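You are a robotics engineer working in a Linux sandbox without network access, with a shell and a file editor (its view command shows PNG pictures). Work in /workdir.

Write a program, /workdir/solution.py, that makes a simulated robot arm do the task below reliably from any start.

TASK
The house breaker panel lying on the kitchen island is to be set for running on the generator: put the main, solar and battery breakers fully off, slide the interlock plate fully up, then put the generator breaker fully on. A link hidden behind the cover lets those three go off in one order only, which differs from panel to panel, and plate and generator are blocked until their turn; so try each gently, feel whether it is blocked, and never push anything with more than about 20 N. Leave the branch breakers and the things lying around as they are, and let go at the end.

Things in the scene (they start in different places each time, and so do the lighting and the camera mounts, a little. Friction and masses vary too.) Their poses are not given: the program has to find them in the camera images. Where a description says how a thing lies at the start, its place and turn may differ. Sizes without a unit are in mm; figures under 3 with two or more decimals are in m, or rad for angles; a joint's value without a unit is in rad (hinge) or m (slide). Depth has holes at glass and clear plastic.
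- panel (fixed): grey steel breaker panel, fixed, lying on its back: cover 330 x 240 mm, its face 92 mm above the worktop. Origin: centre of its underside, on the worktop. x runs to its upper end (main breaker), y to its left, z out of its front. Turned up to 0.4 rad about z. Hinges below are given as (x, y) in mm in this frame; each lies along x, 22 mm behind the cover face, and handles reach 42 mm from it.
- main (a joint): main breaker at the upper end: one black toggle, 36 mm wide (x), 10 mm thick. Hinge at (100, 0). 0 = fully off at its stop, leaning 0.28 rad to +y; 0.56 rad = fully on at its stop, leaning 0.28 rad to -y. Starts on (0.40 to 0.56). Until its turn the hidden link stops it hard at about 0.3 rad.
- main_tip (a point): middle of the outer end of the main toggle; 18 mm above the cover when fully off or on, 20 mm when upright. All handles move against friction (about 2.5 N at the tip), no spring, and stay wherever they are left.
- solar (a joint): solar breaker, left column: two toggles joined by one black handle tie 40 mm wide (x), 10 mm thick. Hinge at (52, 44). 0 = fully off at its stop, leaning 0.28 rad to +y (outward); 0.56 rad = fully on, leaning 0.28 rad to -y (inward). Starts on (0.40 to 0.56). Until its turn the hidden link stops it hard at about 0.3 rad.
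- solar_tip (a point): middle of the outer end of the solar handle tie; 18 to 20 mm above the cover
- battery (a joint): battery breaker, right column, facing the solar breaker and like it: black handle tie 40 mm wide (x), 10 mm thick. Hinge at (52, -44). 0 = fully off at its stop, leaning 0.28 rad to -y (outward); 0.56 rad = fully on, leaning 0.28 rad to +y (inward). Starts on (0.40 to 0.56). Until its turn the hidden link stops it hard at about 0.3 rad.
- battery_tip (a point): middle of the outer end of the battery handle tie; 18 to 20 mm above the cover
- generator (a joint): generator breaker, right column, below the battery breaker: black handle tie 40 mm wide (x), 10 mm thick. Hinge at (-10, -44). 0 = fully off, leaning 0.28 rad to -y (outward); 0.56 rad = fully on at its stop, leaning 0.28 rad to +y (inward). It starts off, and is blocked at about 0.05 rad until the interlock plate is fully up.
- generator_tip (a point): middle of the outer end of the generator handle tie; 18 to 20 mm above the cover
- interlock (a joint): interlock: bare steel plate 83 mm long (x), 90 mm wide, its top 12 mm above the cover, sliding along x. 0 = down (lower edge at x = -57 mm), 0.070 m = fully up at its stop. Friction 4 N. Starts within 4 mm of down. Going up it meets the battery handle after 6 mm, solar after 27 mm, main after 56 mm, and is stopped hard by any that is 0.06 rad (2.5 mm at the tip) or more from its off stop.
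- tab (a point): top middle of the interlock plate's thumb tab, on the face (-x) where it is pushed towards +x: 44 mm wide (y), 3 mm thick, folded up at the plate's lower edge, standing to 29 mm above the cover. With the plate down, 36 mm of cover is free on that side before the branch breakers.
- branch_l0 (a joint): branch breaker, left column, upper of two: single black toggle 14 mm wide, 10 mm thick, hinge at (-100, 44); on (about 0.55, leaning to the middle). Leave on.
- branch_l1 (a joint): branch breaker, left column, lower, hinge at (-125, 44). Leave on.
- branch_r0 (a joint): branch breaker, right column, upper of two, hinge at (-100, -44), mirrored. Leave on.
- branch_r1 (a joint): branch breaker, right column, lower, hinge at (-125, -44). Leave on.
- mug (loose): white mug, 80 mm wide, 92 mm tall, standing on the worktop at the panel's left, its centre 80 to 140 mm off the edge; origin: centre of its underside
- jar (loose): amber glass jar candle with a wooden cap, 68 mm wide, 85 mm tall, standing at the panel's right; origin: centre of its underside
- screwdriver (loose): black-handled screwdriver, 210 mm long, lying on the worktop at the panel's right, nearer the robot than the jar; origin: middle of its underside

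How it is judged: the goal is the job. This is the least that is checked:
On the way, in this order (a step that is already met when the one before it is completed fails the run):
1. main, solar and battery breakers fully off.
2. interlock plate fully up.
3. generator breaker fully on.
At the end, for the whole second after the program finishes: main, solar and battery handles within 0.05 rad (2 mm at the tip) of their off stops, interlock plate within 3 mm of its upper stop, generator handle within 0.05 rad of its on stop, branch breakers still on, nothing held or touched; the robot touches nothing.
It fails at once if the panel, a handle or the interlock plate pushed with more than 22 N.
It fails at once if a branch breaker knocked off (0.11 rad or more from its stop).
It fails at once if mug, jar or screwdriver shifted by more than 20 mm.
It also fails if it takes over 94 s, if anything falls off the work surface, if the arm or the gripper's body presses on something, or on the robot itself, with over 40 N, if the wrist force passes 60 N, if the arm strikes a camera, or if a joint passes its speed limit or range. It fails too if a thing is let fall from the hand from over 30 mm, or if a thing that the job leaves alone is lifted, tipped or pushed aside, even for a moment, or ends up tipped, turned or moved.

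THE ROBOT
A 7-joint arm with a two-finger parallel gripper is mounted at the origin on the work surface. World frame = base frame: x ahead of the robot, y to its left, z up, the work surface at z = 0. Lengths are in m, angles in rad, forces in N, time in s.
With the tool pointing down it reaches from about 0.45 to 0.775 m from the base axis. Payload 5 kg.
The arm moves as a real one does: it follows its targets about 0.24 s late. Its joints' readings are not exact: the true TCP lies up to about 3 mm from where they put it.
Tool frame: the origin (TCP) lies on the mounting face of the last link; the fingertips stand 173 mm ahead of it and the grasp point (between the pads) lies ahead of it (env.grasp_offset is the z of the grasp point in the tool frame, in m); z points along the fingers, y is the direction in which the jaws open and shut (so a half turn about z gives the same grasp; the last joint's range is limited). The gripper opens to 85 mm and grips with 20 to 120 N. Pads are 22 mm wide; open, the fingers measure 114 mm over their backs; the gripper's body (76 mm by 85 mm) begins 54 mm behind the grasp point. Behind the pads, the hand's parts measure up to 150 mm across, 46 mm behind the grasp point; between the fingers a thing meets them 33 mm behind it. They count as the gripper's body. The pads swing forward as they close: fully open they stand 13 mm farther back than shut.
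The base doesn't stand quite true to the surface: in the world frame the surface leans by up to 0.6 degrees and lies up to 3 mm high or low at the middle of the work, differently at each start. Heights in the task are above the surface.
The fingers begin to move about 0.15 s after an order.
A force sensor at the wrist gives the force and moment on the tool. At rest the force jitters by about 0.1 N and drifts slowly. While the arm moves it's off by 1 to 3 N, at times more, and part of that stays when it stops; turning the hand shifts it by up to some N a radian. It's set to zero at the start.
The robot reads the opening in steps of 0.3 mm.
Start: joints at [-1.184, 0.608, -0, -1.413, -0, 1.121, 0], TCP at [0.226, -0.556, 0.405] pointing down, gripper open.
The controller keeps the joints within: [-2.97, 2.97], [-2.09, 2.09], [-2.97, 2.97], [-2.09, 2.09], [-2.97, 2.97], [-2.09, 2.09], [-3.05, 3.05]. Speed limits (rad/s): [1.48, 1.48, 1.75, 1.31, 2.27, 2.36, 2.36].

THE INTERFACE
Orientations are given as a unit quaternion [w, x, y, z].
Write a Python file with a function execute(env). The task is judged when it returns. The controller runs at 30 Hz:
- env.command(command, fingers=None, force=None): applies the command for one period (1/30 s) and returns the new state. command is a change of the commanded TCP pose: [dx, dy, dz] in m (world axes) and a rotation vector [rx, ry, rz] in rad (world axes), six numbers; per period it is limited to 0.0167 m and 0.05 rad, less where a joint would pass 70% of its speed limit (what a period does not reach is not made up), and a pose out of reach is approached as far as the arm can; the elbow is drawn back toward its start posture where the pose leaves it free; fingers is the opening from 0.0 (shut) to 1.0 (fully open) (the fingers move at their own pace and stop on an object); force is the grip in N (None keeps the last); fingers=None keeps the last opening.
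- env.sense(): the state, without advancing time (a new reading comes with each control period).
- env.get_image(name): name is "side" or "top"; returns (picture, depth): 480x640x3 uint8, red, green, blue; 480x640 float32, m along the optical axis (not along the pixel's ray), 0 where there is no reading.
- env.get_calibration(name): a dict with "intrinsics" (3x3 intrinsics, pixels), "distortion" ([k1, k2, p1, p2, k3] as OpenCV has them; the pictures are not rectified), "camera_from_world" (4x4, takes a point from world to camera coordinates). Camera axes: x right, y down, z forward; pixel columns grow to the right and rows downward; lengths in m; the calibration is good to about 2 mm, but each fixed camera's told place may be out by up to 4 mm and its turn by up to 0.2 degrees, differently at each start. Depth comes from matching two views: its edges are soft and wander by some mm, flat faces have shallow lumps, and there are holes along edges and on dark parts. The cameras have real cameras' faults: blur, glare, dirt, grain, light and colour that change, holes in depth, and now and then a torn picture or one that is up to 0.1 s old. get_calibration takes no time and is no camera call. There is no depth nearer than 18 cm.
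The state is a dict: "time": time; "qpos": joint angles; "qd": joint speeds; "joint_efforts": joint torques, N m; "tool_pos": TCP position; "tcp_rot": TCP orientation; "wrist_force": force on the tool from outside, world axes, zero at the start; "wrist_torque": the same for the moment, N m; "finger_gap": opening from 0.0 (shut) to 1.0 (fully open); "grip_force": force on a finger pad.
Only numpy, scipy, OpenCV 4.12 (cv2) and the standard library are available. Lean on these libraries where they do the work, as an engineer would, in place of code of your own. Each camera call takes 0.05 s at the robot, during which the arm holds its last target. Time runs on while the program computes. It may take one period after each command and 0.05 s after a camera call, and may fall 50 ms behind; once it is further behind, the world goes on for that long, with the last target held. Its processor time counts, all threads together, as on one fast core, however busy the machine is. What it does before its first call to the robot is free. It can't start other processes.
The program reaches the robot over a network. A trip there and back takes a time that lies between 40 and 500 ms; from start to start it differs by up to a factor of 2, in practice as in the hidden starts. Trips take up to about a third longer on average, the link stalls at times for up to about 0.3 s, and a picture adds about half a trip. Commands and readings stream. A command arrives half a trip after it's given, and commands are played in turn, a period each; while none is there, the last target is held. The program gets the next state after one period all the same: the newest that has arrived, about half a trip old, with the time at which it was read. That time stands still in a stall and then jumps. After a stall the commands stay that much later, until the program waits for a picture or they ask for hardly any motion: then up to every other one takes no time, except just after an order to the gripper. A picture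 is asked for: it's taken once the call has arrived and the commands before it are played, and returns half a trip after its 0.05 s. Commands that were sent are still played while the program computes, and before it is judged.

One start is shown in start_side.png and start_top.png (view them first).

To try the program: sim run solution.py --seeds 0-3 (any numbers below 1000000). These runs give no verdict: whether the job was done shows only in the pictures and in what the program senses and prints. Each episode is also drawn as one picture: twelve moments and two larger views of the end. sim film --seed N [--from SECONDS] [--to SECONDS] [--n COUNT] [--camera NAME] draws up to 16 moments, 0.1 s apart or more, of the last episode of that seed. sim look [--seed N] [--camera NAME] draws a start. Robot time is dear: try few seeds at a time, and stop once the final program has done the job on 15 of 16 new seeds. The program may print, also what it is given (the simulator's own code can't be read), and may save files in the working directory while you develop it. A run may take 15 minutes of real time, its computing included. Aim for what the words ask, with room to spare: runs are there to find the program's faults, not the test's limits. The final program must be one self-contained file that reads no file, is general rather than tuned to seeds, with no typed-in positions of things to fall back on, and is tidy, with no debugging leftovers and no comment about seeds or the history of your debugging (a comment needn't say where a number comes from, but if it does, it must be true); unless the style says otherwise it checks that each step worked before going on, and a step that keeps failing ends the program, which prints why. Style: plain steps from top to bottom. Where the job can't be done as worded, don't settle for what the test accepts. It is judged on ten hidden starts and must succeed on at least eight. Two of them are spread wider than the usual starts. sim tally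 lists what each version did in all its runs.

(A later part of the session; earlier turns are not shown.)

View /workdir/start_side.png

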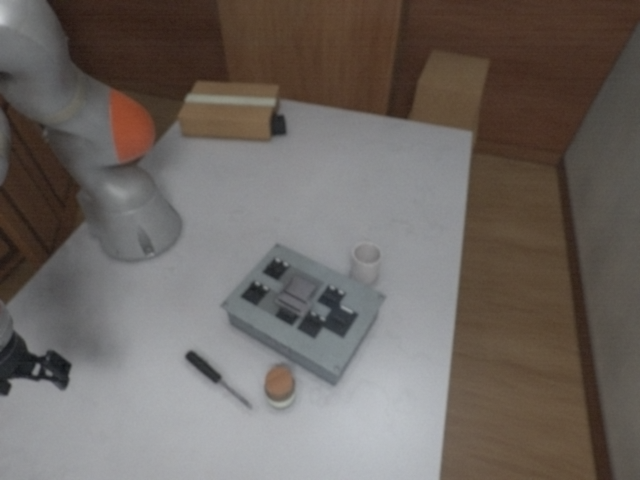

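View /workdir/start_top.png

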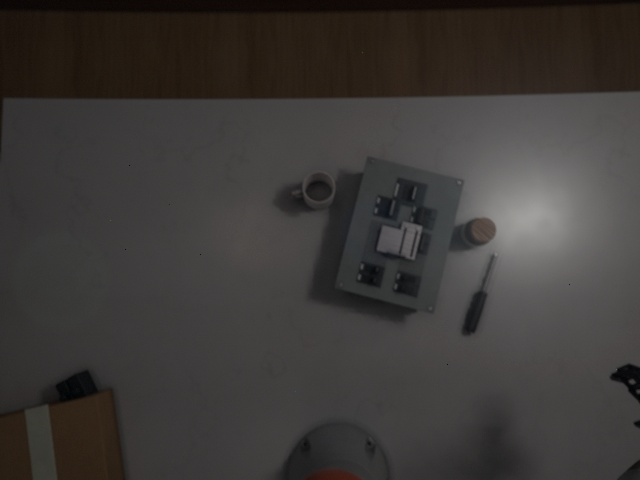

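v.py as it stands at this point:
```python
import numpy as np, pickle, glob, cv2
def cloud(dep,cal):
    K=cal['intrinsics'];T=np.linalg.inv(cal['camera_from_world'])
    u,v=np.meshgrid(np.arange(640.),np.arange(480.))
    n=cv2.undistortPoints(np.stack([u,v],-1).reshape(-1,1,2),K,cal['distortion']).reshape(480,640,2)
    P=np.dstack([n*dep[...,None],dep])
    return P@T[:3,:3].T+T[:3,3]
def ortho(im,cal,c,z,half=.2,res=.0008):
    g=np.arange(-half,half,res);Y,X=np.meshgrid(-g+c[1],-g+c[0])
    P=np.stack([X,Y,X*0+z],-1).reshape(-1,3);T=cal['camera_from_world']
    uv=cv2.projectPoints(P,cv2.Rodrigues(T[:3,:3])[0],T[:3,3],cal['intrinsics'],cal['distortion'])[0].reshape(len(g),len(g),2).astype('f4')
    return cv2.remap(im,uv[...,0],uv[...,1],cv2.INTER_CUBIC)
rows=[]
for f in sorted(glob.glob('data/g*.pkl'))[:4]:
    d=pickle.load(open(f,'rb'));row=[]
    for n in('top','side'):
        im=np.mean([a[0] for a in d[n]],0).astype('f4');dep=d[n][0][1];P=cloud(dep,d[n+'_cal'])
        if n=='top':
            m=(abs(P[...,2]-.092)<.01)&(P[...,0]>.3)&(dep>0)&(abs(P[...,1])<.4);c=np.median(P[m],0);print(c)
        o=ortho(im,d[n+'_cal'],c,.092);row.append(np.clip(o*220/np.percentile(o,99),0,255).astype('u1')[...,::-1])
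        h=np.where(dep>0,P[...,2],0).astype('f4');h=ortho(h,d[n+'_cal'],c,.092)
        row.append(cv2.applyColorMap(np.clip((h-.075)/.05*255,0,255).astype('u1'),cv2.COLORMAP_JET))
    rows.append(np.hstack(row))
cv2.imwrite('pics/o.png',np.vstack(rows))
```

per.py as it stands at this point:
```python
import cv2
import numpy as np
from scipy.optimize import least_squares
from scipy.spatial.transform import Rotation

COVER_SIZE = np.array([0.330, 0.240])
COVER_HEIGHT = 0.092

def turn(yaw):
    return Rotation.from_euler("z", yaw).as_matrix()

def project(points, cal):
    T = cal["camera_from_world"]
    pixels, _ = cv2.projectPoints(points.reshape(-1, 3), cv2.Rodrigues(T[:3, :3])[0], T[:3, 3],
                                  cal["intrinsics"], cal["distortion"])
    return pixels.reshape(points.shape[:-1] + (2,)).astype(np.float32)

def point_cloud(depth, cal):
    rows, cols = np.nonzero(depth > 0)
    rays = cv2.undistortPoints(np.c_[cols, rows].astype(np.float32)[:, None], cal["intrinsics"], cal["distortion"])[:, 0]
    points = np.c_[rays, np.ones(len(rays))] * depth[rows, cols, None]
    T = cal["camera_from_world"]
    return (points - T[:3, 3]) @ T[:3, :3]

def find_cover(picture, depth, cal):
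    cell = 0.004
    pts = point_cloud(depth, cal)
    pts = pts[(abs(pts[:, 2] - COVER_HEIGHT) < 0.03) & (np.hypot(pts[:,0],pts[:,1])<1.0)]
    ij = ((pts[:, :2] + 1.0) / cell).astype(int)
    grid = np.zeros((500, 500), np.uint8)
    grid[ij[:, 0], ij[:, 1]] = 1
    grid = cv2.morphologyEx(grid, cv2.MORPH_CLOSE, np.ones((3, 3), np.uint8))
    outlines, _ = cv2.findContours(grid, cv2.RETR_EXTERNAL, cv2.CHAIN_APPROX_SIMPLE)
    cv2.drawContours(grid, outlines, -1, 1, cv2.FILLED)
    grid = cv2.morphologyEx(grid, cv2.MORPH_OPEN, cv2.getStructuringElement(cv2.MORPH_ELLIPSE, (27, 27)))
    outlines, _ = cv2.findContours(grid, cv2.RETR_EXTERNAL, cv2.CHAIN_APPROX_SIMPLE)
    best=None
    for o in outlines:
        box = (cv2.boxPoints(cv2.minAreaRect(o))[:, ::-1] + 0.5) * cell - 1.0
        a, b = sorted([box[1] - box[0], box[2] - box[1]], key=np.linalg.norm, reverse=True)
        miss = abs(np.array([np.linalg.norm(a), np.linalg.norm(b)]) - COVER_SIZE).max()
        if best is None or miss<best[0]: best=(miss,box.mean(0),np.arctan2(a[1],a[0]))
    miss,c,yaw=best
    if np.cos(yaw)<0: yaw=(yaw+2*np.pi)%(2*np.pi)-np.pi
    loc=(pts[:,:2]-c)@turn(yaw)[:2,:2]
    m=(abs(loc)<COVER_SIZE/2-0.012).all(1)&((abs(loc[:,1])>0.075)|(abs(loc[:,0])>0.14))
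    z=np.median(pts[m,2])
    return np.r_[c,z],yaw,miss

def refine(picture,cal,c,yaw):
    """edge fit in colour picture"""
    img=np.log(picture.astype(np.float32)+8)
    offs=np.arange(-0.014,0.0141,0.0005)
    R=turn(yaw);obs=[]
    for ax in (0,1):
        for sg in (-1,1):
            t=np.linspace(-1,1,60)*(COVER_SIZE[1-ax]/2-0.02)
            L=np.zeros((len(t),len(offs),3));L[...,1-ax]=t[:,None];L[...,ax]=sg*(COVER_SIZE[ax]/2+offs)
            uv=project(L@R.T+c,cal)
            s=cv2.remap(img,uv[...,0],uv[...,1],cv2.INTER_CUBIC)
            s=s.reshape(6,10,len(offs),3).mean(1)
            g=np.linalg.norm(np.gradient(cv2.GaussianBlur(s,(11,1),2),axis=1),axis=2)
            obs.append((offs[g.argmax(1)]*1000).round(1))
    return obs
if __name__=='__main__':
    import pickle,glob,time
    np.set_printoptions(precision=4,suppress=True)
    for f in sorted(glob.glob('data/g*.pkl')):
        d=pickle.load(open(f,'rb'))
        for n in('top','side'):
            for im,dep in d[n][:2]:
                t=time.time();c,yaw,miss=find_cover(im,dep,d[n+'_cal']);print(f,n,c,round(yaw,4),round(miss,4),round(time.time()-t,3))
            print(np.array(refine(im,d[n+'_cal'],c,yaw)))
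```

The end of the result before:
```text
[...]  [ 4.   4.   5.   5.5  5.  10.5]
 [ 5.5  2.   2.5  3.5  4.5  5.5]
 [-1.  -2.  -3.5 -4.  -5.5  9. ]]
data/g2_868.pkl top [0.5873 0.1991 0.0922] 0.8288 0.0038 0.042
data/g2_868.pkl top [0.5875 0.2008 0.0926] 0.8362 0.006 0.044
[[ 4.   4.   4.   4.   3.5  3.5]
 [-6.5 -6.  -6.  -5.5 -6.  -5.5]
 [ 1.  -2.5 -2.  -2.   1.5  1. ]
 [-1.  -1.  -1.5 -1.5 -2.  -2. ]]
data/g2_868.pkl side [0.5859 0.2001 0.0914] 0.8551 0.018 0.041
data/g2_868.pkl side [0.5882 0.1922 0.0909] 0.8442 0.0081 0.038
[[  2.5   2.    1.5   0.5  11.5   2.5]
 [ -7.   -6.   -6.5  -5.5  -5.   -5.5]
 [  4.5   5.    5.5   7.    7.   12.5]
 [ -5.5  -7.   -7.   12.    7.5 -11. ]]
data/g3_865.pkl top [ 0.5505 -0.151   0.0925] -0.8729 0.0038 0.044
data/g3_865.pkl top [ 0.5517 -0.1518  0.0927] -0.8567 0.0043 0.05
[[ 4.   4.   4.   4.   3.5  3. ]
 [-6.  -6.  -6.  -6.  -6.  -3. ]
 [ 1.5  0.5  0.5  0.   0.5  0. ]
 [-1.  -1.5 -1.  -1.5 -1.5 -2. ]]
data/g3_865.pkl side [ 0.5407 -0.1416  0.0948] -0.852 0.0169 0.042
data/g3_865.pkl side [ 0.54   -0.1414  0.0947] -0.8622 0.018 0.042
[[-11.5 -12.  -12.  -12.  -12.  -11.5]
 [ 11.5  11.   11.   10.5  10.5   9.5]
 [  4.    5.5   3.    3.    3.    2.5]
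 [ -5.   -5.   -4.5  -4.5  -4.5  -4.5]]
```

```bash
cd /workdir; cat > tpl.py <<'E'
from per import *
import pickle,glob
from scipy.optimize import minimize
from scipy.ndimage import map_coordinates
def rect(im,cal,c,yaw,res):
    X,Y=np.meshgrid(np.arange(-.19,.19001,res),np.arange(-.15,.15001,res),indexing='ij')
    uv=project(np.stack([X,Y,0*X],-1)@turn(yaw).T+c,cal)
    return cv2.remap(im.astype('f4'),uv[...,0],uv[...,1],cv2.INTER_CUBIC)
out=[]
for f in sorted(glob.glob('data/g*.pkl')):
    d=pickle.load(open(f,'rb'));cal=d['top_cal'];im=np.median([a[0] for a in d['top']],0)
    c,yaw,_=find_cover(im,d['top'][0][1],cal)
    for k in range(2):
        o=np.array(refine(im,cal,c,yaw))/1000;m=np.median(o,1)
        t=np.linspace(-1,1,7);t=(t[1:]+t[:-1])/2*.145
        from scipy.stats import theilslopes as ts
        yaw2=yaw+(ts(o[3],t)[0]-ts(o[2],t)[0])/2
        c=c+turn(yaw)@np.array([(m[1]-m[0])/2,(m[3]-m[2])/2,0]);yaw=yaw2
    print(c,yaw,m)
    r=rect(im,cal,c,yaw,.0005)[::-1,::-1];out.append(r*150/np.median(r[100:650,80:120]))
a=np.mean(out,0);a=cv2.resize(a,None,fx=2,fy=2);a=np.clip(a,0,255).astype('u1')[...,::-1].copy()
for x in range(-160,161,20):
    cv2.line(a,(0,(190-x)*4),(1200,(190-x)*4),(0,200,200),1);cv2.putText(a,str(x),(0,(190-x)*4),0,.6,(0,0,255))
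for y in range(-120,121,20):
    cv2.line(a,((150-y)*4,0),((150-y)*4,1520),(0,200,200),1);cv2.putText(a,str(y),((150-y)*4,20),0,.6,(0,0,255))
cv2.imwrite('pics/t.png',a)
E
python3 tpl.py
```

View /workdir/pics/t.png

```text
[ 0.56817483 -0.1193469   0.09623109] 0.285540800382351 [-0.002  -0.0015 -0.001  -0.001 ]
[ 0.6090386  -0.08433802  0.09120204] -0.5929382708977009 [ 0.00625  0.00675 -0.001   -0.0005 ]
[0.58451758 0.19694418 0.0922418 ] 0.8321248200844074 [-0.001 -0.001 -0.001 -0.001]
[ 0.54789763 -0.1487733   0.09253241] -0.8578064112827696 [-0.001  -0.001  -0.0005  0.    ]
```

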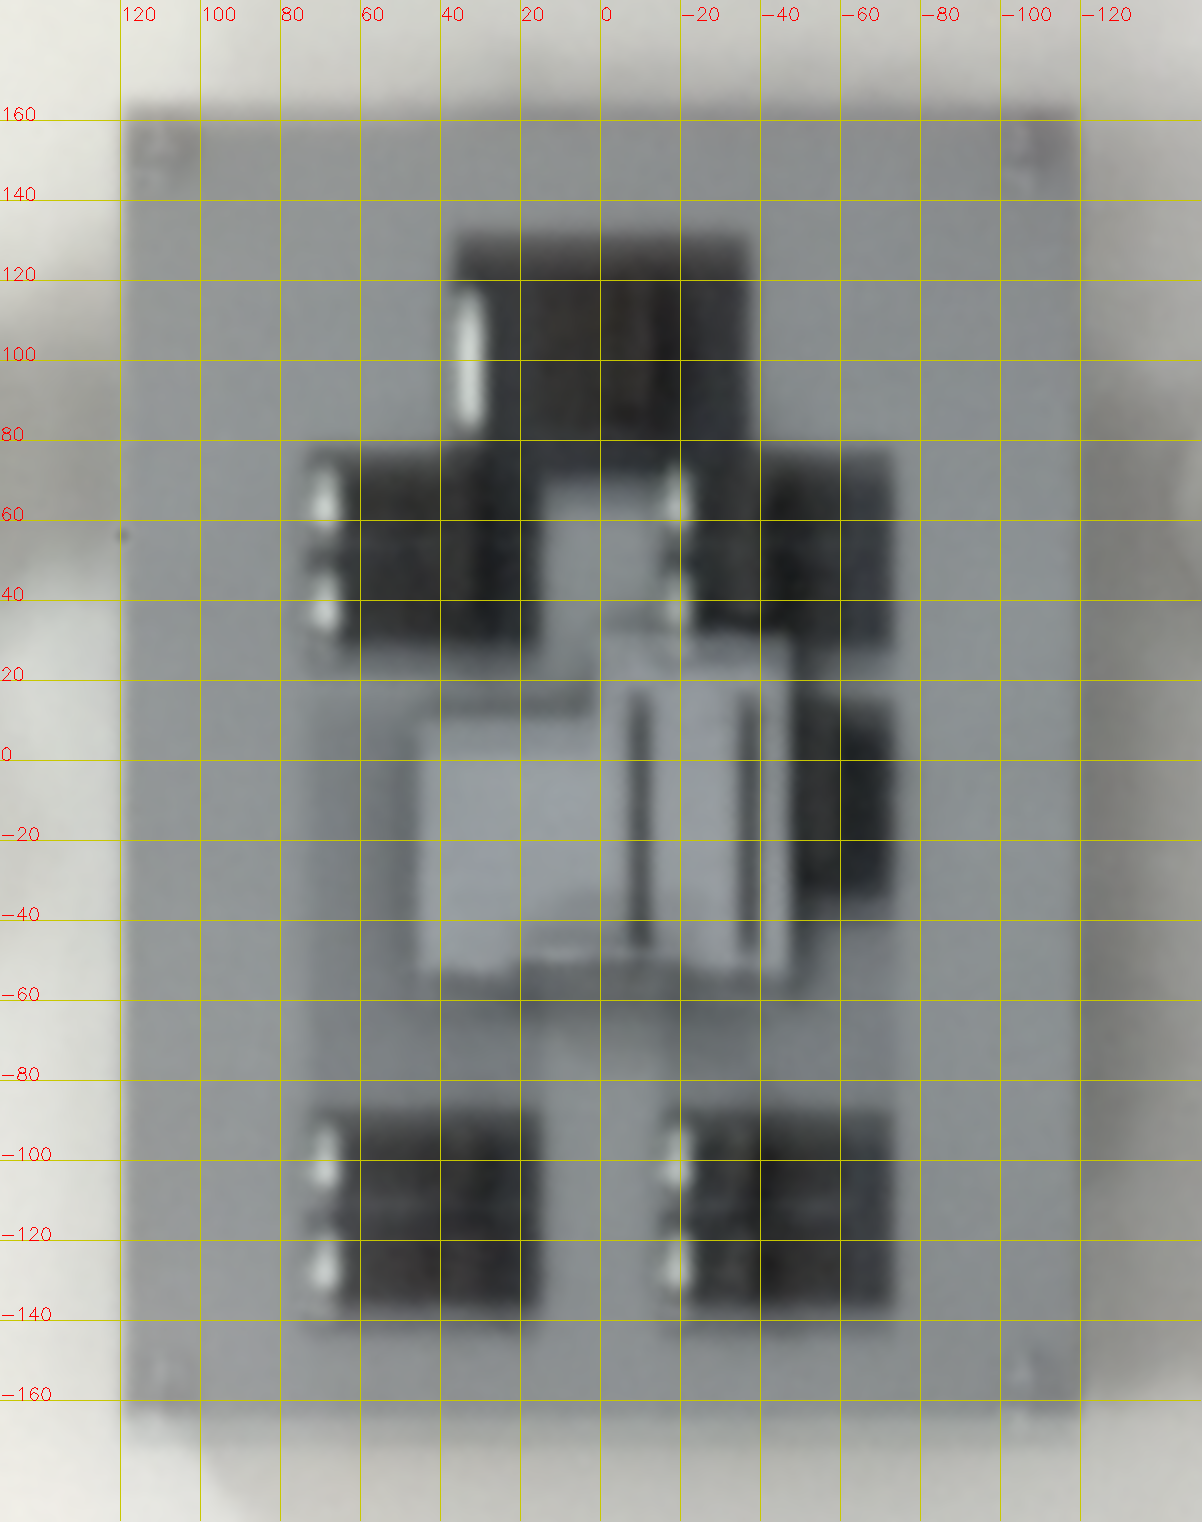

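```bash
cd /workdir; python3 - <<'E'
s=open('per.py').read()
s=s[:s.index('def refine')]
s+='''
BODIES=[(100,0,32,37),(52,44,25,29),(52,-44,25,29),(-10,-44,25,29),(-112.5,44,25,29),(-112.5,-44,25,29)]
def align(picture,cal,c,yaw):
    x,y=np.meshgrid(np.arange(-155,156.),np.arange(-110,111.))
    model=np.ones(x.shape,np.float32)
    for bx,by,hx,hy in BODIES:
        model[(abs(x-bx)<=hx)&(abs(y-by)<=hy)]=0
    model=cv2.GaussianBlur(model,(0,0),2)
    mask=~((abs(x+12)<52)&(abs(y)<56))
    mask&=~((abs(y-69)<9)&(x<80))&~((abs(y+19)<9)&(x<80))&~((abs(y-33)<9)&(abs(x-100)<24))
    uv=project(np.dstack([x,y,0*x])/1000@turn(yaw).T+c,cal)
    seen=cv2.remap(np.log(picture.mean(2,dtype=np.float32)+5),uv[...,0],uv[...,1],cv2.INTER_LINEAR)
    seen-=cv2.GaussianBlur(seen,(0,0),25);model-=cv2.GaussianBlur(model,(0,0),25)
    score,W=cv2.findTransformECC(seen,model,np.eye(2,3,dtype=np.float32),cv2.MOTION_EUCLIDEAN,(3,40,1e-4),mask.astype(np.uint8),5)
    W=cv2.invertAffineTransform(W)
    mid=np.array([155,110.])
    sh=(W@np.r_[mid,1]-mid)/1000
    return c+turn(yaw)@np.r_[sh,0],yaw+np.arctan2(W[1,0],W[0,0]),score
'''
open('per2.py','w').write(s)
E
cat > t.py <<'E'
from per2 import *
import pickle,glob,time
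np.set_printoptions(precision=4,suppress=True)
for f in sorted(glob.glob('data/g*.pkl')):
    d=pickle.load(open(f,'rb'))
    for n in('top','side'):
        for im,dep in d[n][:3]:
            t=time.time();c,yaw,miss=find_cover(im,dep,d[n+'_cal']);c,yaw,sc=align(im,d[n+'_cal'],c,yaw);print(f,n,c,round(yaw,4),round(sc,4),round(time.time()-t,3))
E
python3 t.py
cat per2.py > ex.py; cat >> ex.py <<'E'
import pickle
def execute(env):
    cal=env.get_calibration('top');im,dep=env.get_image('top')
    c,yaw,_=find_cover(im,dep,cal);c,yaw,sc=align(im,cal,c,yaw);R=turn(yaw)
    print(c,yaw,sc)
    log=[];S={'s':env.sense(),'tag':''}
    def tip(s):
        r=Rotation.from_quat(s['tcp_rot'],scalar_first=True)
        return (s['tool_pos']+r.apply([0,0,.173])-c)@R
    S['c']=tip(S['s'])
    def step(d,rot=np.zeros(3)):
        s=env.command(np.r_[R@d,rot],fingers=0.,force=120);S['s']=s;S['c']=S['c']+d
        log.append((S['tag'],s['time'],S['c'].copy(),tip(s),s['wrist_force']@R,s['finger_gap'],s['qpos']))
    def hold(n):
        for i in range(n): step(np.zeros(3))
    def move(p,v=.1,rot=np.zeros(3)):
        d=np.array(p)-S['c'];n=int(max(np.linalg.norm(d)/v*30*1.5,8))
        u=np.linspace(0,1,n+1)
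        for w in np.diff(u*u*(3-2*u)): step(d*w,rot*w)
    def probe(tag,d,v,lim,L):
        S['tag']=tag;hold(15);d=np.array(d,float);f0=np.mean([l[4] for l in log[-4:]],0)
        for i in range(int(L/v*30)):
            step(d*v/30)
            if -(log[-1][4]-f0)@d>lim:break
        hold(25);print(tag,S['c']*1000,log[-1][3]*1000,log[-1][4]-f0);S['tag']=''
    r0=Rotation.from_quat(S['s']['tcp_rot'],scalar_first=True)
    goal=Rotation.from_euler('z',yaw-np.pi/2)*Rotation.from_euler('x',np.pi)
    S['tag']='go'
    move([-.02,.075,.06],.3,(goal*r0.inv()).as_rotvec());hold(20)
    print(S['c'],tip(S['s']),S['s']['qpos'],(goal*Rotation.from_quat(S['s']['tcp_rot'],scalar_first=True).inv()).as_rotvec())
    move([-.02,.075,.012])
    probe('z',[0,0,-1],.003,4,.03);z=log[-1][3][2]
    move([-.02,.066,z+.006])
    probe('y',[0,-1,0],.003,5,.03);y=log[-1][3][1]-.056
    move([-.02,.07,z+.006]);move([-.02,.07,z+.045])
    for nm,x,hy,sg in (('main',.1,0,1),('solar',.055,.044,1),('batt',.055,-.044,-1)):
        p=[x,y+hy-sg*.032,z+.035];move(p);p[2]=z+.01;move(p)
        probe(nm,[0,sg,0],.004,8,.035);move(p);p[2]=z+.035;move(p)
    pickle.dump(log,open('data/ex_%d.pkl'%int(c[0]*1e4),'wb'))
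E
sim run ex.py --seeds 0
```

```text
data/g0_871.pkl top [ 0.5674 -0.1189  0.0962] 0.2839 0.9464 0.113
data/g0_871.pkl top [ 0.5674 -0.119   0.0961] 0.2838 0.9476 0.085
data/g0_871.pkl top [ 0.5674 -0.119   0.0962] 0.2838 0.9472 0.085
data/g0_871.pkl side [ 0.5666 -0.1165  0.0876] 0.2926 0.8264 0.089
data/g0_871.pkl side [ 0.5667 -0.1166  0.0878] 0.2926 0.8291 0.087
data/g0_871.pkl side [ 0.5665 -0.1162  0.0871] 0.2926 0.826 0.091
data/g1_870.pkl top [ 0.6039 -0.0792  0.0912] -0.596 0.9181 0.087
data/g1_870.pkl top [ 0.6039 -0.0794  0.0909] -0.5953 0.9146 0.087
data/g1_870.pkl top [ 0.6039 -0.0793  0.0912] -0.5948 0.915 0.09
data/g1_870.pkl side [ 0.6019 -0.075   0.087 ] -0.5874 0.7644 0.122
data/g1_870.pkl side [ 0.6019 -0.075   0.0869] -0.5875 0.7654 0.116
data/g1_870.pkl side [ 0.6019 -0.0752  0.0873] -0.5873 0.7631 0.115
data/g2_868.pkl top [0.5842 0.1985 0.0922] 0.8349 0.9095 0.089
data/g2_868.pkl top [0.5842 0.1985 0.0926] 0.8346 0.908 0.079
data/g2_868.pkl top [0.5841 0.1986 0.0926] 0.8351 0.8981 0.079
data/g2_868.pkl side [0.5878 0.1912 0.0914] 0.8263 0.8032 0.092
data/g2_868.pkl side [0.5877 0.1913 0.0909] 0.8274 0.8109 0.091
data/g2_868.pkl side [0.5878 0.1913 0.0911] 0.8277 0.8107 0.083
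data/g3_865.pkl top [ 0.55   -0.1485  0.0925] -0.8605 0.9141 0.081
data/g3_865.pkl top [ 0.55   -0.1486  0.0927] -0.8605 0.9172 0.086
data/g3_865.pkl top [ 0.5499 -0.1486  0.0925] -0.8604 0.9178 0.08
data/g3_865.pkl side [ 0.553  -0.1427  0.0948] -0.8665 0.5361 0.095
data/g3_865.pkl side [ 0.5529 -0.1426  0.0947] -0.8663 0.5348 0.107
data/g3_865.pkl side [ 0.5512 -0.1438  0.0946] -0.877 0.577 0.072
seed 0: ran (44.28 s, 0.07 s of it while the program computed)
  peaks (forces smoothed over 0.04 s; joint_speed as a share of its limit): {'wrist_N': 27.95, 'joint_speed': 0.49}
  printed:
    [ 0.55000484 -0.14848533  0.09253241] -0.8604529 0.9141126940348685
    [-0.02   0.075  0.06 ] [-0.01997353  0.07487368  0.06001395] [-0.08688467  0.70471923 -0.08216002 -1.47647406  0.0648287   0.96302032
      2.24442107] [-1.19027238e-05  3.43556147e-05 -2.42069980e-04]
    z [-20.   75.    0.9] [-19.95817362  75.03460888   1.61024908] [-6.00967428 -5.67403781 27.00768345]
    y [-20.          52.           7.61024908] [-19.96393209  53.05437046   7.76228356] [ 0.08618422 12.56705851 -3.3980212 ]
    main [100.         -19.47896287  11.61024908] [100.19283984 -20.56973606  11.82537423] [ -1.40266027 -13.40739565  10.89293032]
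    solar [55.         26.25437046 11.61024908] [55.17355365 24.82658393 11.76271893] [ -1.0335372  -18.29448461  13.28724816]
    batt [ 55.         -43.87896287  11.61024908] [ 55.07474984 -42.44425706  11.73906986] [ 0.8855283  17.82801046 -5.11776561]
seed 0 drawn, picture: /workdir/pics/film_5_0.png
1 run
```

```bash
cd /workdir; cat > l.py <<'E'
import pickle,glob,numpy as np,sys
np.set_printoptions(precision=2,suppress=True,linewidth=150)
L=pickle.load(open(glob.glob('data/ex_*')[0],'rb'))
for tag,ax,n in (('go',0,200),('z',2,50),('y',1,55),('main',1,130),('solar',1,130),('batt',1,200)):
    print(tag);r=[l for l in L if l[0]==tag][-n:]
    for l in r[::(6 if tag=='go' else 1 if n<60 else 3)]: print('%.3f'%l[1],'%.2f %.2f'%(l[2][ax]*1e3,l[3][ax]*1e3),l[4],round(l[5],3))
E
python3 l.py
```

View /workdir/pics/film_5_0.png

```text
go
0.217 97.60 97.63 [-0.06  0.    0.03] 1.0
0.417 95.62 97.59 [ 0.08 -0.6   0.02] 0.993
0.617 90.99 96.44 [-0.32 -0.97 -0.31] 0.676
0.817 84.12 93.25 [-0.85 -1.75  0.65] 0.314
1.017 75.45 87.84 [ 0.7   0.47 -0.19] 0.0
1.217 65.38 80.44 [ 0.8   1.01 -1.17] 0.0
1.417 54.34 71.44 [-0.15 -0.71 -1.49] 0.0
1.617 42.74 61.19 [-0.62  0.5   1.02] 0.0
1.817 31.00 50.12 [ 0.09  0.27 -1.26] 0.0
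2.017 19.54 38.59 [1.19 0.23 0.08] 0.0
2.217 8.77 27.01 [ 1.04 -1.7   0.24] 0.0
2.417 -0.88 15.83 [1.32 1.07 0.04] 0.0
2.617 -8.99 5.50 [ 1.57  0.25 -0.39] 0.0
2.817 -15.16 -3.65 [ 1.43  1.12 -0.1 ] 0.0
3.017 -18.95 -11.13 [ 2.89 -1.32  1.04] 0.0
3.217 -20.00 -16.46 [ 2.3  -0.2   0.55] 0.0
3.417 -20.00 -19.15 [ 1.47 -0.24  0.03] 0.0
3.617 -20.00 -19.81 [ 1.82 -0.19 -0.69] 0.0
3.817 -20.00 -19.98 [ 2.09  0.1  -0.36] 0.0
4.017 -20.00 -19.97 [ 1.7  -0.21 -0.23] 0.0
4.217 -20.00 -19.94 [2.59 0.14 0.98] 0.0
4.417 -20.00 -19.88 [ 1.07 -0.27  0.25] 0.0
z
7.950 3.30 4.20 [ 2.01  0.54 -0.17] 0.0
7.983 3.20 4.12 [ 2.11  0.28 -0.25] 0.0
8.017 3.10 3.99 [ 2.19  0.28 -0.07] 0.0
8.050 3.00 3.92 [ 1.93  0.66 -0.23] 0.0
8.083 2.90 3.80 [ 2.06  0.71 -0.12] 0.0
8.117 2.80 3.69 [1.9  0.48 0.09] 0.0
8.150 2.70 3.60 [1.94 0.38 0.04] 0.0
8.183 2.60 3.50 [ 2.04  0.48 -0.07] 0.0
8.217 2.50 3.39 [1.91 0.29 0.09] 0.0
8.250 2.40 3.31 [2.2  0.13 0.21] 0.0
8.283 2.30 3.20 [2.02 0.26 0.01] 0.0
8.317 2.20 3.12 [1.95 0.19 0.21] 0.0
8.350 2.10 2.99 [ 2.12 -0.19  0.49] 0.0
8.383 2.00 2.90 [ 1.91 -0.01  0.28] 0.0
8.417 1.90 2.80 [1.92 0.01 0.22] 0.0
8.450 1.80 2.71 [1.84 0.03 0.4 ] 0.0
8.483 1.70 2.58 [2.11 0.06 0.28] 0.0
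8.517 1.60 2.49 [1.89 0.09 0.1 ] 0.0
8.550 1.50 2.42 [1.97 0.11 0.09] 0.0
8.583 1.40 2.31 [ 1.89  0.25 -0.01] 0.0
8.617 1.30 2.19 [ 2.27 -0.16 -0.04] 0.0
8.650 1.20 2.10 [ 2.29 -0.15 -0.07] 0.0
8.683 1.10 1.99 [ 2.02 -0.05 -0.1 ] 0.0
8.717 1.00 1.91 [2.1  0.05 0.27] 0.0
8.750 0.90 1.80 [ 1.46 -0.35  3.7 ] 0.0
8.783 0.90 1.79 [ 0.77 -0.92  6.61] 0.0
8.817 0.90 1.75 [-0.1  -1.73  9.29] 0.0
8.850 0.90 1.73 [-0.64 -2.24 12.23] 0.0
8.883 0.90 1.69 [-1.3  -2.92 15.09] 0.0
8.917 0.90 1.69 [-1.88 -3.5  17.64] 0.0
8.950 0.90 1.68 [-2.48 -4.02 19.66] 0.0
8.983 0.90 1.66 [-2.71 -4.39 21.35] 0.0
9.017 0.90 1.63 [-3.02 -4.55 22.56] 0.0
9.050 0.90 1.65 [-3.21 -4.94 23.45] 0.0
9.083 0.90 1.63 [-3.56 -5.12 24.25] 0.0
9.117 0.90 1.64 [-3.57 -5.22 24.74] 0.0
9.150 0.90 1.63 [-3.69 -5.3  25.28] 0.0
9.183 0.90 1.62 [-3.86 -5.41 25.6 ] 0.0
9.217 0.90 1.61 [-3.8  -5.52 25.95] 0.0
9.250 0.90 1.61 [-3.99 -5.48 26.16] 0.0
9.283 0.90 1.61 [-3.98 -5.48 26.31] 0.0
9.317 0.90 1.61 [-4.   -5.55 26.32] 0.0
9.350 0.90 1.61 [-3.95 -5.52 26.43] 0.0
9.383 0.90 1.62 [-4.09 -5.39 26.46] 0.0
9.417 0.90 1.63 [-4.06 -5.56 26.51] 0.0
9.450 0.90 1.61 [-4.08 -5.56 26.54] 0.0
9.483 0.90 1.61 [-4.04 -5.54 26.63] 0.0
9.517 0.90 1.61 [-4.05 -5.68 26.67] 0.0
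9.550 0.90 1.60 [-4.1  -5.59 26.75] 0.0
9.583 0.90 1.61 [-4.07 -5.64 26.64] 0.0
y
14.050 54.90 55.80 [ 1.45  0.13 -0.01] 0.0
14.083 54.80 55.71 [1.6  0.13 0.22] 0.0
14.117 54.70 55.60 [1.87 0.11 0.12] 0.0
14.150 54.60 55.49 [ 1.4   0.29 -0.04] 0.0
14.183 54.50 55.39 [1.71 0.16 0.07] 0.0
14.217 54.40 55.29 [ 1.79  0.07 -0.03] 0.0
14.250 54.30 55.20 [1.74 0.09 0.02] 0.0
14.283 54.20 55.11 [ 1.69  0.05 -0.06] 0.0
14.317 54.10 54.99 [1.57 0.02 0.12] 0.0
14.350 54.00 54.89 [1.82 0.08 0.01] 0.0
14.383 53.90 54.79 [ 1.95 -0.08 -0.03] 0.0
14.417 53.80 54.71 [1.87 0.19 0.07] 0.0
14.450 53.70 54.59 [ 1.89 -0.07 -0.07] 0.0
14.483 53.60 54.49 [1.89 0.01 0.01] 0.0
14.517 53.50 54.40 [1.82 0.05 0.13] 0.0
14.550 53.40 54.30 [ 1.92 -0.07  0.02] 0.0
14.583 53.30 54.22 [ 1.95  0.1  -0.32] 0.0
14.617 53.20 54.10 [ 2.11 -0.12 -0.19] 0.0
14.650 53.10 53.99 [ 2.06 -0.12 -0.3 ] 0.0
14.683 53.00 53.90 [ 1.85  0.05 -0.27] 0.0
14.717 52.90 53.79 [ 2.05 -0.06 -0.2 ] 0.0
14.750 52.80 53.69 [ 1.98 -0.1  -0.29] 0.0
14.783 52.70 53.60 [ 1.9   0.08 -0.09] 0.0
14.817 52.60 53.51 [ 1.9   0.28 -0.25] 0.0
14.850 52.50 53.45 [ 2.01  1.61 -0.42] 0.0
14.883 52.40 53.41 [ 2.07  2.33 -0.88] 0.0
14.917 52.30 53.40 [ 2.27  3.28 -1.13] 0.0
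14.950 52.20 53.38 [ 2.06  4.08 -1.35] 0.0
14.983 52.10 53.34 [ 1.95  4.95 -1.56] 0.0
15.017 52.00 53.32 [ 2.05  5.62 -1.78] 0.0
15.050 52.00 53.29 [ 2.21  6.55 -1.75] 0.0
15.083 52.00 53.24 [ 1.87  7.46 -2.04] 0.0
15.117 52.00 53.22 [ 2.11  8.23 -2.28] 0.0
15.150 52.00 53.18 [ 1.87  8.82 -2.58] 0.0
15.183 52.00 53.15 [ 1.98  9.75 -2.69] 0.0
15.217 52.00 53.11 [ 2.21 10.35 -2.95] 0.0
15.250 52.00 53.12 [ 2.16 10.89 -2.94] 0.0
15.283 52.00 53.09 [ 2.27 11.31 -3.27] 0.0
15.317 52.00 53.10 [ 2.39 11.47 -3.29] 0.0
15.350 52.00 53.09 [ 2.41 11.65 -3.28] 0.0
15.383 52.00 53.07 [ 2.31 11.79 -3.52] 0.0
15.417 52.00 53.07 [ 2.21 11.82 -3.56] 0.0
15.450 52.00 53.03 [ 2.34 12.28 -3.49] 0.0
15.483 52.00 53.08 [ 2.18 12.15 -3.43] 0.0
15.517 52.00 53.07 [ 2.37 12.08 -3.53] 0.0
15.550 52.00 53.06 [ 2.46 12.21 -3.75] 0.0
15.583 52.00 53.06 [ 2.38 12.38 -3.63] 0.0
15.617 52.00 53.06 [ 2.48 12.39 -3.51] 0.0
15.650 52.00 53.06 [ 2.54 12.42 -3.64] 0.0
15.683 52.00 53.05 [ 2.5  12.64 -3.66] 0.0
15.717 52.00 53.03 [ 2.41 12.56 -3.69] 0.0
15.750 52.00 53.06 [ 2.5  12.48 -3.82] 0.0
15.783 52.00 53.05 [ 2.46 12.6  -3.69] 0.0
15.817 52.00 53.05 [ 2.39 12.43 -3.54] 0.0
15.850 52.00 53.05 [ 2.31 12.54 -3.59] 0.0
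main
20.317 -33.35 -34.47 [2.04 0.2  0.08] 0.0
20.417 -32.95 -34.12 [ 2.12  0.08 -0.  ] 0.0
20.517 -32.55 -33.74 [ 2.18  0.01 -0.06] 0.0
20.617 -32.15 -33.35 [ 2.3   0.41 -0.26] 0.0
20.717 -31.75 -32.95 [ 2.22  0.27 -0.35] 0.0
20.817 -31.35 -32.58 [ 2.02  0.07 -0.03] 0.0
20.917 -30.95 -32.17 [ 1.82 -0.2  -0.37] 0.0
21.017 -30.55 -31.76 [1.74 0.04 0.01] 0.0
21.117 -30.15 -31.37 [ 1.87  0.18 -0.15] 0.0
21.217 -29.75 -30.97 [2.26 0.17 0.35] 0.0
21.317 -29.35 -30.68 [ 1.51 -2.3   0.22] 0.0
21.417 -28.95 -30.46 [ 1.41 -3.43  2.03] 0.0
21.517 -28.55 -30.08 [ 1.1  -4.3   3.47] 0.0
21.617 -28.15 -29.74 [ 0.8  -4.81  5.04] 0.0
21.717 -27.75 -29.34 [ 0.89 -4.98  5.46] 0.0
21.817 -27.35 -28.93 [ 1.08 -4.22  5.21] -0.0
21.917 -26.95 -28.53 [ 1.25 -4.56  5.54] -0.0
22.017 -26.55 -28.11 [ 1.27 -4.54  4.96] -0.0
22.117 -26.15 -27.71 [ 1.56 -4.51  5.14] -0.0
22.217 -25.75 -27.32 [ 1.56 -4.41  4.79] -0.0
22.317 -25.35 -26.91 [ 1.36 -4.09  4.8 ] -0.0
22.417 -24.95 -26.47 [ 1.43 -4.13  4.66] -0.0
22.517 -24.55 -26.10 [ 1.31 -3.82  4.77] -0.0
22.617 -24.15 -25.66 [ 1.66 -4.39  4.59] -0.0
22.717 -23.75 -25.26 [ 2.01 -4.05  4.1 ] -0.0
22.817 -23.35 -24.88 [ 1.69 -3.34  3.88] -0.0
22.917 -22.95 -24.45 [ 1.69 -3.64  4.41] -0.0
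23.017 -22.55 -24.06 [ 1.77 -3.86  4.48] -0.0
23.117 -22.15 -23.64 [ 2.06 -3.88  4.31] -0.0
23.217 -21.75 -23.26 [ 1.72 -3.82  4.2 ] -0.0
23.317 -21.35 -22.81 [ 1.76 -3.66  3.97] -0.0
23.417 -20.95 -22.43 [ 1.75 -3.49  3.73] -0.0
23.517 -20.55 -22.02 [ 1.5  -3.79  4.23] -0.0
23.617 -20.15 -21.71 [ 1.82 -5.57  5.31] -0.0
23.717 -19.75 -21.47 [ 1.43 -7.42  6.82] -0.0
23.817 -19.48 -21.19 [ 1.48 -8.98  7.74] -0.0
23.917 -19.48 -20.95 [  1.2  -10.94   8.86] 0.0
24.017 -19.48 -20.75 [  0.58 -12.32   9.65] 0.0
24.117 -19.48 -20.65 [  0.63 -12.94  10.32] 0.0
24.217 -19.48 -20.60 [  0.7  -13.27  10.69] 0.0
24.317 -19.48 -20.58 [  0.67 -13.57  10.6 ] 0.0
24.417 -19.48 -20.56 [  0.71 -13.67  10.72] 0.0
24.517 -19.48 -20.55 [  0.7  -13.78  10.78] 0.0
24.617 -19.48 -20.57 [  0.6  -13.64  10.71] 0.0
solar
27.883 12.39 10.74 [ 1.71 -0.07 -0.27] 0.0
27.983 12.79 11.12 [ 1.75 -0.4  -0.12] 0.0
28.083 13.19 11.51 [2.02 0.09 0.  ] 0.0
28.183 13.59 11.93 [ 1.76 -0.13 -0.28] 0.0
28.283 13.99 12.32 [ 1.61 -0.27 -0.1 ] 0.0
28.383 14.39 12.74 [2.1  0.13 0.01] 0.0
28.483 14.79 13.13 [ 2.01 -0.06 -0.12] 0.0
28.583 15.19 13.46 [ 2.31 -1.54 -0.1 ] 0.0
28.683 15.59 13.69 [ 1.95 -3.18  1.39] 0.0
28.783 15.99 14.05 [ 1.48 -3.99  3.41] 0.0
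28.883 16.39 14.39 [ 1.08 -5.02  5.25] 0.0
28.983 16.79 14.81 [ 1.35 -4.6   5.11] -0.0
29.083 17.19 15.21 [ 1.38 -4.6   5.2 ] -0.0
29.183 17.59 15.64 [ 1.62 -4.72  4.85] -0.0
29.283 17.99 16.03 [ 1.69 -4.6   4.35] -0.0
29.383 18.39 16.45 [ 1.9  -4.35  4.28] -0.0
29.483 18.79 16.84 [ 1.86 -3.92  4.24] -0.0
29.583 19.19 17.26 [ 1.34 -4.3   4.1 ] -0.0
29.683 19.59 17.68 [ 1.77 -3.76  3.46] -0.0
29.783 19.99 18.09 [ 1.43 -3.59  3.83] -0.0
29.883 20.39 18.45 [ 1.72 -3.56  3.74] -0.0
29.983 20.79 18.87 [ 1.72 -3.15  3.68] -0.0
30.083 21.19 19.28 [ 2.1  -3.49  3.61] -0.0
30.150 21.59 19.56 [ 1.85 -3.59  3.95] -0.0
30.150 21.99 19.56 [ 1.85 -3.59  3.95] -0.0
30.383 22.39 20.49 [ 2.01 -2.91  3.14] -0.0
30.483 22.79 20.83 [ 2.18 -2.98  3.43] -0.0
30.583 23.19 21.20 [ 2.34 -3.22  3.25] -0.0
30.683 23.59 21.57 [ 2.03 -3.2   3.49] -0.0
30.783 23.99 21.95 [ 1.79 -2.8   3.4 ] -0.0
30.883 24.39 22.36 [ 2.02 -3.16  3.57] -0.0
30.983 24.79 22.74 [ 2.07 -3.17  3.43] -0.0
31.083 25.19 23.13 [ 2.13 -3.72  3.82] -0.0
31.183 25.59 23.44 [ 1.91 -5.29  5.12] -0.0
31.283 25.99 23.70 [ 1.65 -6.9   6.11] -0.0
31.383 26.25 23.95 [ 1.45 -9.1   7.55] 0.0
31.483 26.25 24.19 [  1.19 -11.37   9.17] 0.0
31.583 26.25 24.42 [  0.9  -13.71  10.14] 0.0
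31.683 26.25 24.60 [  0.8  -15.75  11.46] 0.0
31.783 26.25 24.73 [  0.7  -17.05  12.02] 0.0
31.883 26.25 24.78 [  0.66 -17.76  12.36] 0.0
31.983 26.25 24.78 [  0.68 -18.03  12.68] 0.0
32.083 26.25 24.80 [  0.64 -18.13  12.62] 0.0
32.183 26.25 24.83 [  0.77 -18.25  12.75] 0.0
batt
35.450 -20.68 -19.41 [ 2.04 -0.13 -0.21] 0.0
35.550 -21.08 -19.80 [ 2.26 -0.12 -0.03] 0.0
35.650 -21.48 -20.20 [ 2.18  0.05 -0.27] 0.0
35.750 -21.88 -20.60 [ 2.   -0.   -0.31] 0.0
35.850 -22.28 -20.99 [ 1.72 -0.25 -0.09] 0.0
35.950 -22.68 -21.42 [ 1.81 -0.    0.21] 0.0
36.050 -23.08 -21.82 [2.13 0.03 0.49] 0.0
36.150 -23.48 -22.21 [ 1.87 -0.04  0.37] 0.0
36.250 -23.88 -22.63 [2.09 0.37 0.13] 0.0
36.350 -24.28 -23.01 [ 2.03 -0.23  0.01] 0.0
36.450 -24.68 -23.40 [ 1.89 -0.06 -0.13] 0.0
36.550 -25.08 -23.81 [ 2.04  0.36 -0.01] 0.0
36.650 -25.48 -24.22 [ 1.69  0.93 -0.25] 0.0
36.750 -25.88 -24.41 [ 1.52  2.63 -0.16] 0.0
36.850 -26.28 -24.76 [1.56 3.05 1.56] 0.0
36.950 -26.68 -25.09 [1.47 3.98 2.6 ] 0.0
37.050 -27.08 -25.45 [1.62 3.77 3.47] 0.0
37.150 -27.48 -25.83 [1.36 3.61 4.1 ] 0.0
37.250 -27.88 -26.24 [1.89 3.46 3.74] 0.0
37.350 -28.28 -26.64 [1.95 3.37 3.54] -0.0
37.450 -28.68 -27.06 [2.17 3.45 3.33] -0.0
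37.550 -29.08 -27.47 [2.41 3.31 3.18] -0.0
37.650 -29.48 -27.87 [2.22 3.04 3.42] -0.0
37.750 -29.88 -28.27 [2.39 3.06 3.39] -0.0
37.850 -30.28 -28.69 [2.1  2.93 3.5 ] -0.0
37.950 -30.68 -29.11 [2.12 3.38 3.39] -0.0
38.050 -31.08 -29.49 [1.92 2.97 3.02] -0.0
38.150 -31.48 -29.88 [2.14 2.95 2.92] -0.0
38.250 -31.88 -30.31 [2.52 2.84 2.93] -0.0
38.350 -32.28 -30.74 [2.48 3.42 3.09] -0.0
38.450 -32.68 -31.10 [2.42 3.36 2.93] -0.0
38.550 -33.08 -31.48 [2.18 3.45 3.11] -0.0
38.650 -33.48 -31.91 [1.98 3.58 3.  ] -0.0
38.750 -33.88 -32.27 [2.07 3.87 3.04] -0.0
38.850 -34.28 -32.67 [2.28 3.45 3.07] -0.0
38.950 -34.68 -33.07 [2.01 4.07 3.78] -0.0
39.050 -35.08 -33.48 [1.93 3.67 3.58] -0.0
39.150 -35.48 -33.87 [1.32 3.81 3.76] -0.0
39.250 -35.88 -34.26 [1.45 3.36 3.9 ] -0.0
39.350 -36.28 -34.66 [1.47 3.41 3.89] -0.0
39.450 -36.68 -35.07 [1.78 3.12 4.21] -0.0
39.550 -37.08 -35.48 [1.81 3.42 3.83] -0.0
39.650 -37.48 -35.90 [1.65 3.46 4.21] -0.0
39.750 -37.88 -36.26 [1.93 3.23 4.34] -0.0
39.850 -38.28 -36.71 [1.87 3.27 4.4 ] -0.0
39.950 -38.68 -37.11 [1.8  3.33 4.16] -0.0
40.050 -39.08 -37.54 [1.59 3.26 3.82] -0.0
40.150 -39.48 -37.89 [1.84 2.95 3.48] -0.0
40.250 -39.88 -38.29 [2.12 2.74 3.56] -0.0
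40.350 -40.28 -38.73 [2.33 3.02 3.12] -0.0
40.450 -40.68 -39.12 [2.04 3.02 2.9 ] -0.0
40.550 -41.08 -39.53 [2.28 3.25 2.64] -0.0
40.650 -41.48 -39.94 [2.29 3.12 2.38] -0.0
40.750 -41.88 -40.35 [2.32 2.99 1.74] -0.0
40.850 -42.28 -40.75 [2.07 3.06 0.97] -0.0
40.950 -42.68 -41.15 [2.29 2.78 0.42] -0.0
41.050 -43.08 -41.56 [ 2.62  2.98 -0.22] -0.0
41.150 -43.48 -41.91 [ 2.58  5.03 -0.73] -0.0
41.250 -43.88 -42.03 [ 2.84  8.12 -1.94] -0.0
41.350 -43.88 -42.20 [ 3.03 11.36 -2.92] -0.0
41.450 -43.88 -42.32 [ 3.17 14.34 -3.6 ] -0.0
41.550 -43.88 -42.37 [ 2.81 15.99 -4.14] -0.0
41.650 -43.88 -42.40 [ 2.9  16.79 -4.53] -0.0
41.750 -43.88 -42.45 [ 2.79 17.34 -4.67] -0.0
41.850 -43.88 -42.45 [ 2.78 17.31 -4.79] -0.0
41.950 -43.88 -42.47 [ 3.03 17.46 -4.78] -0.0
42.050 -43.88 -42.44 [ 2.92 17.59 -4.79] -0.0
```

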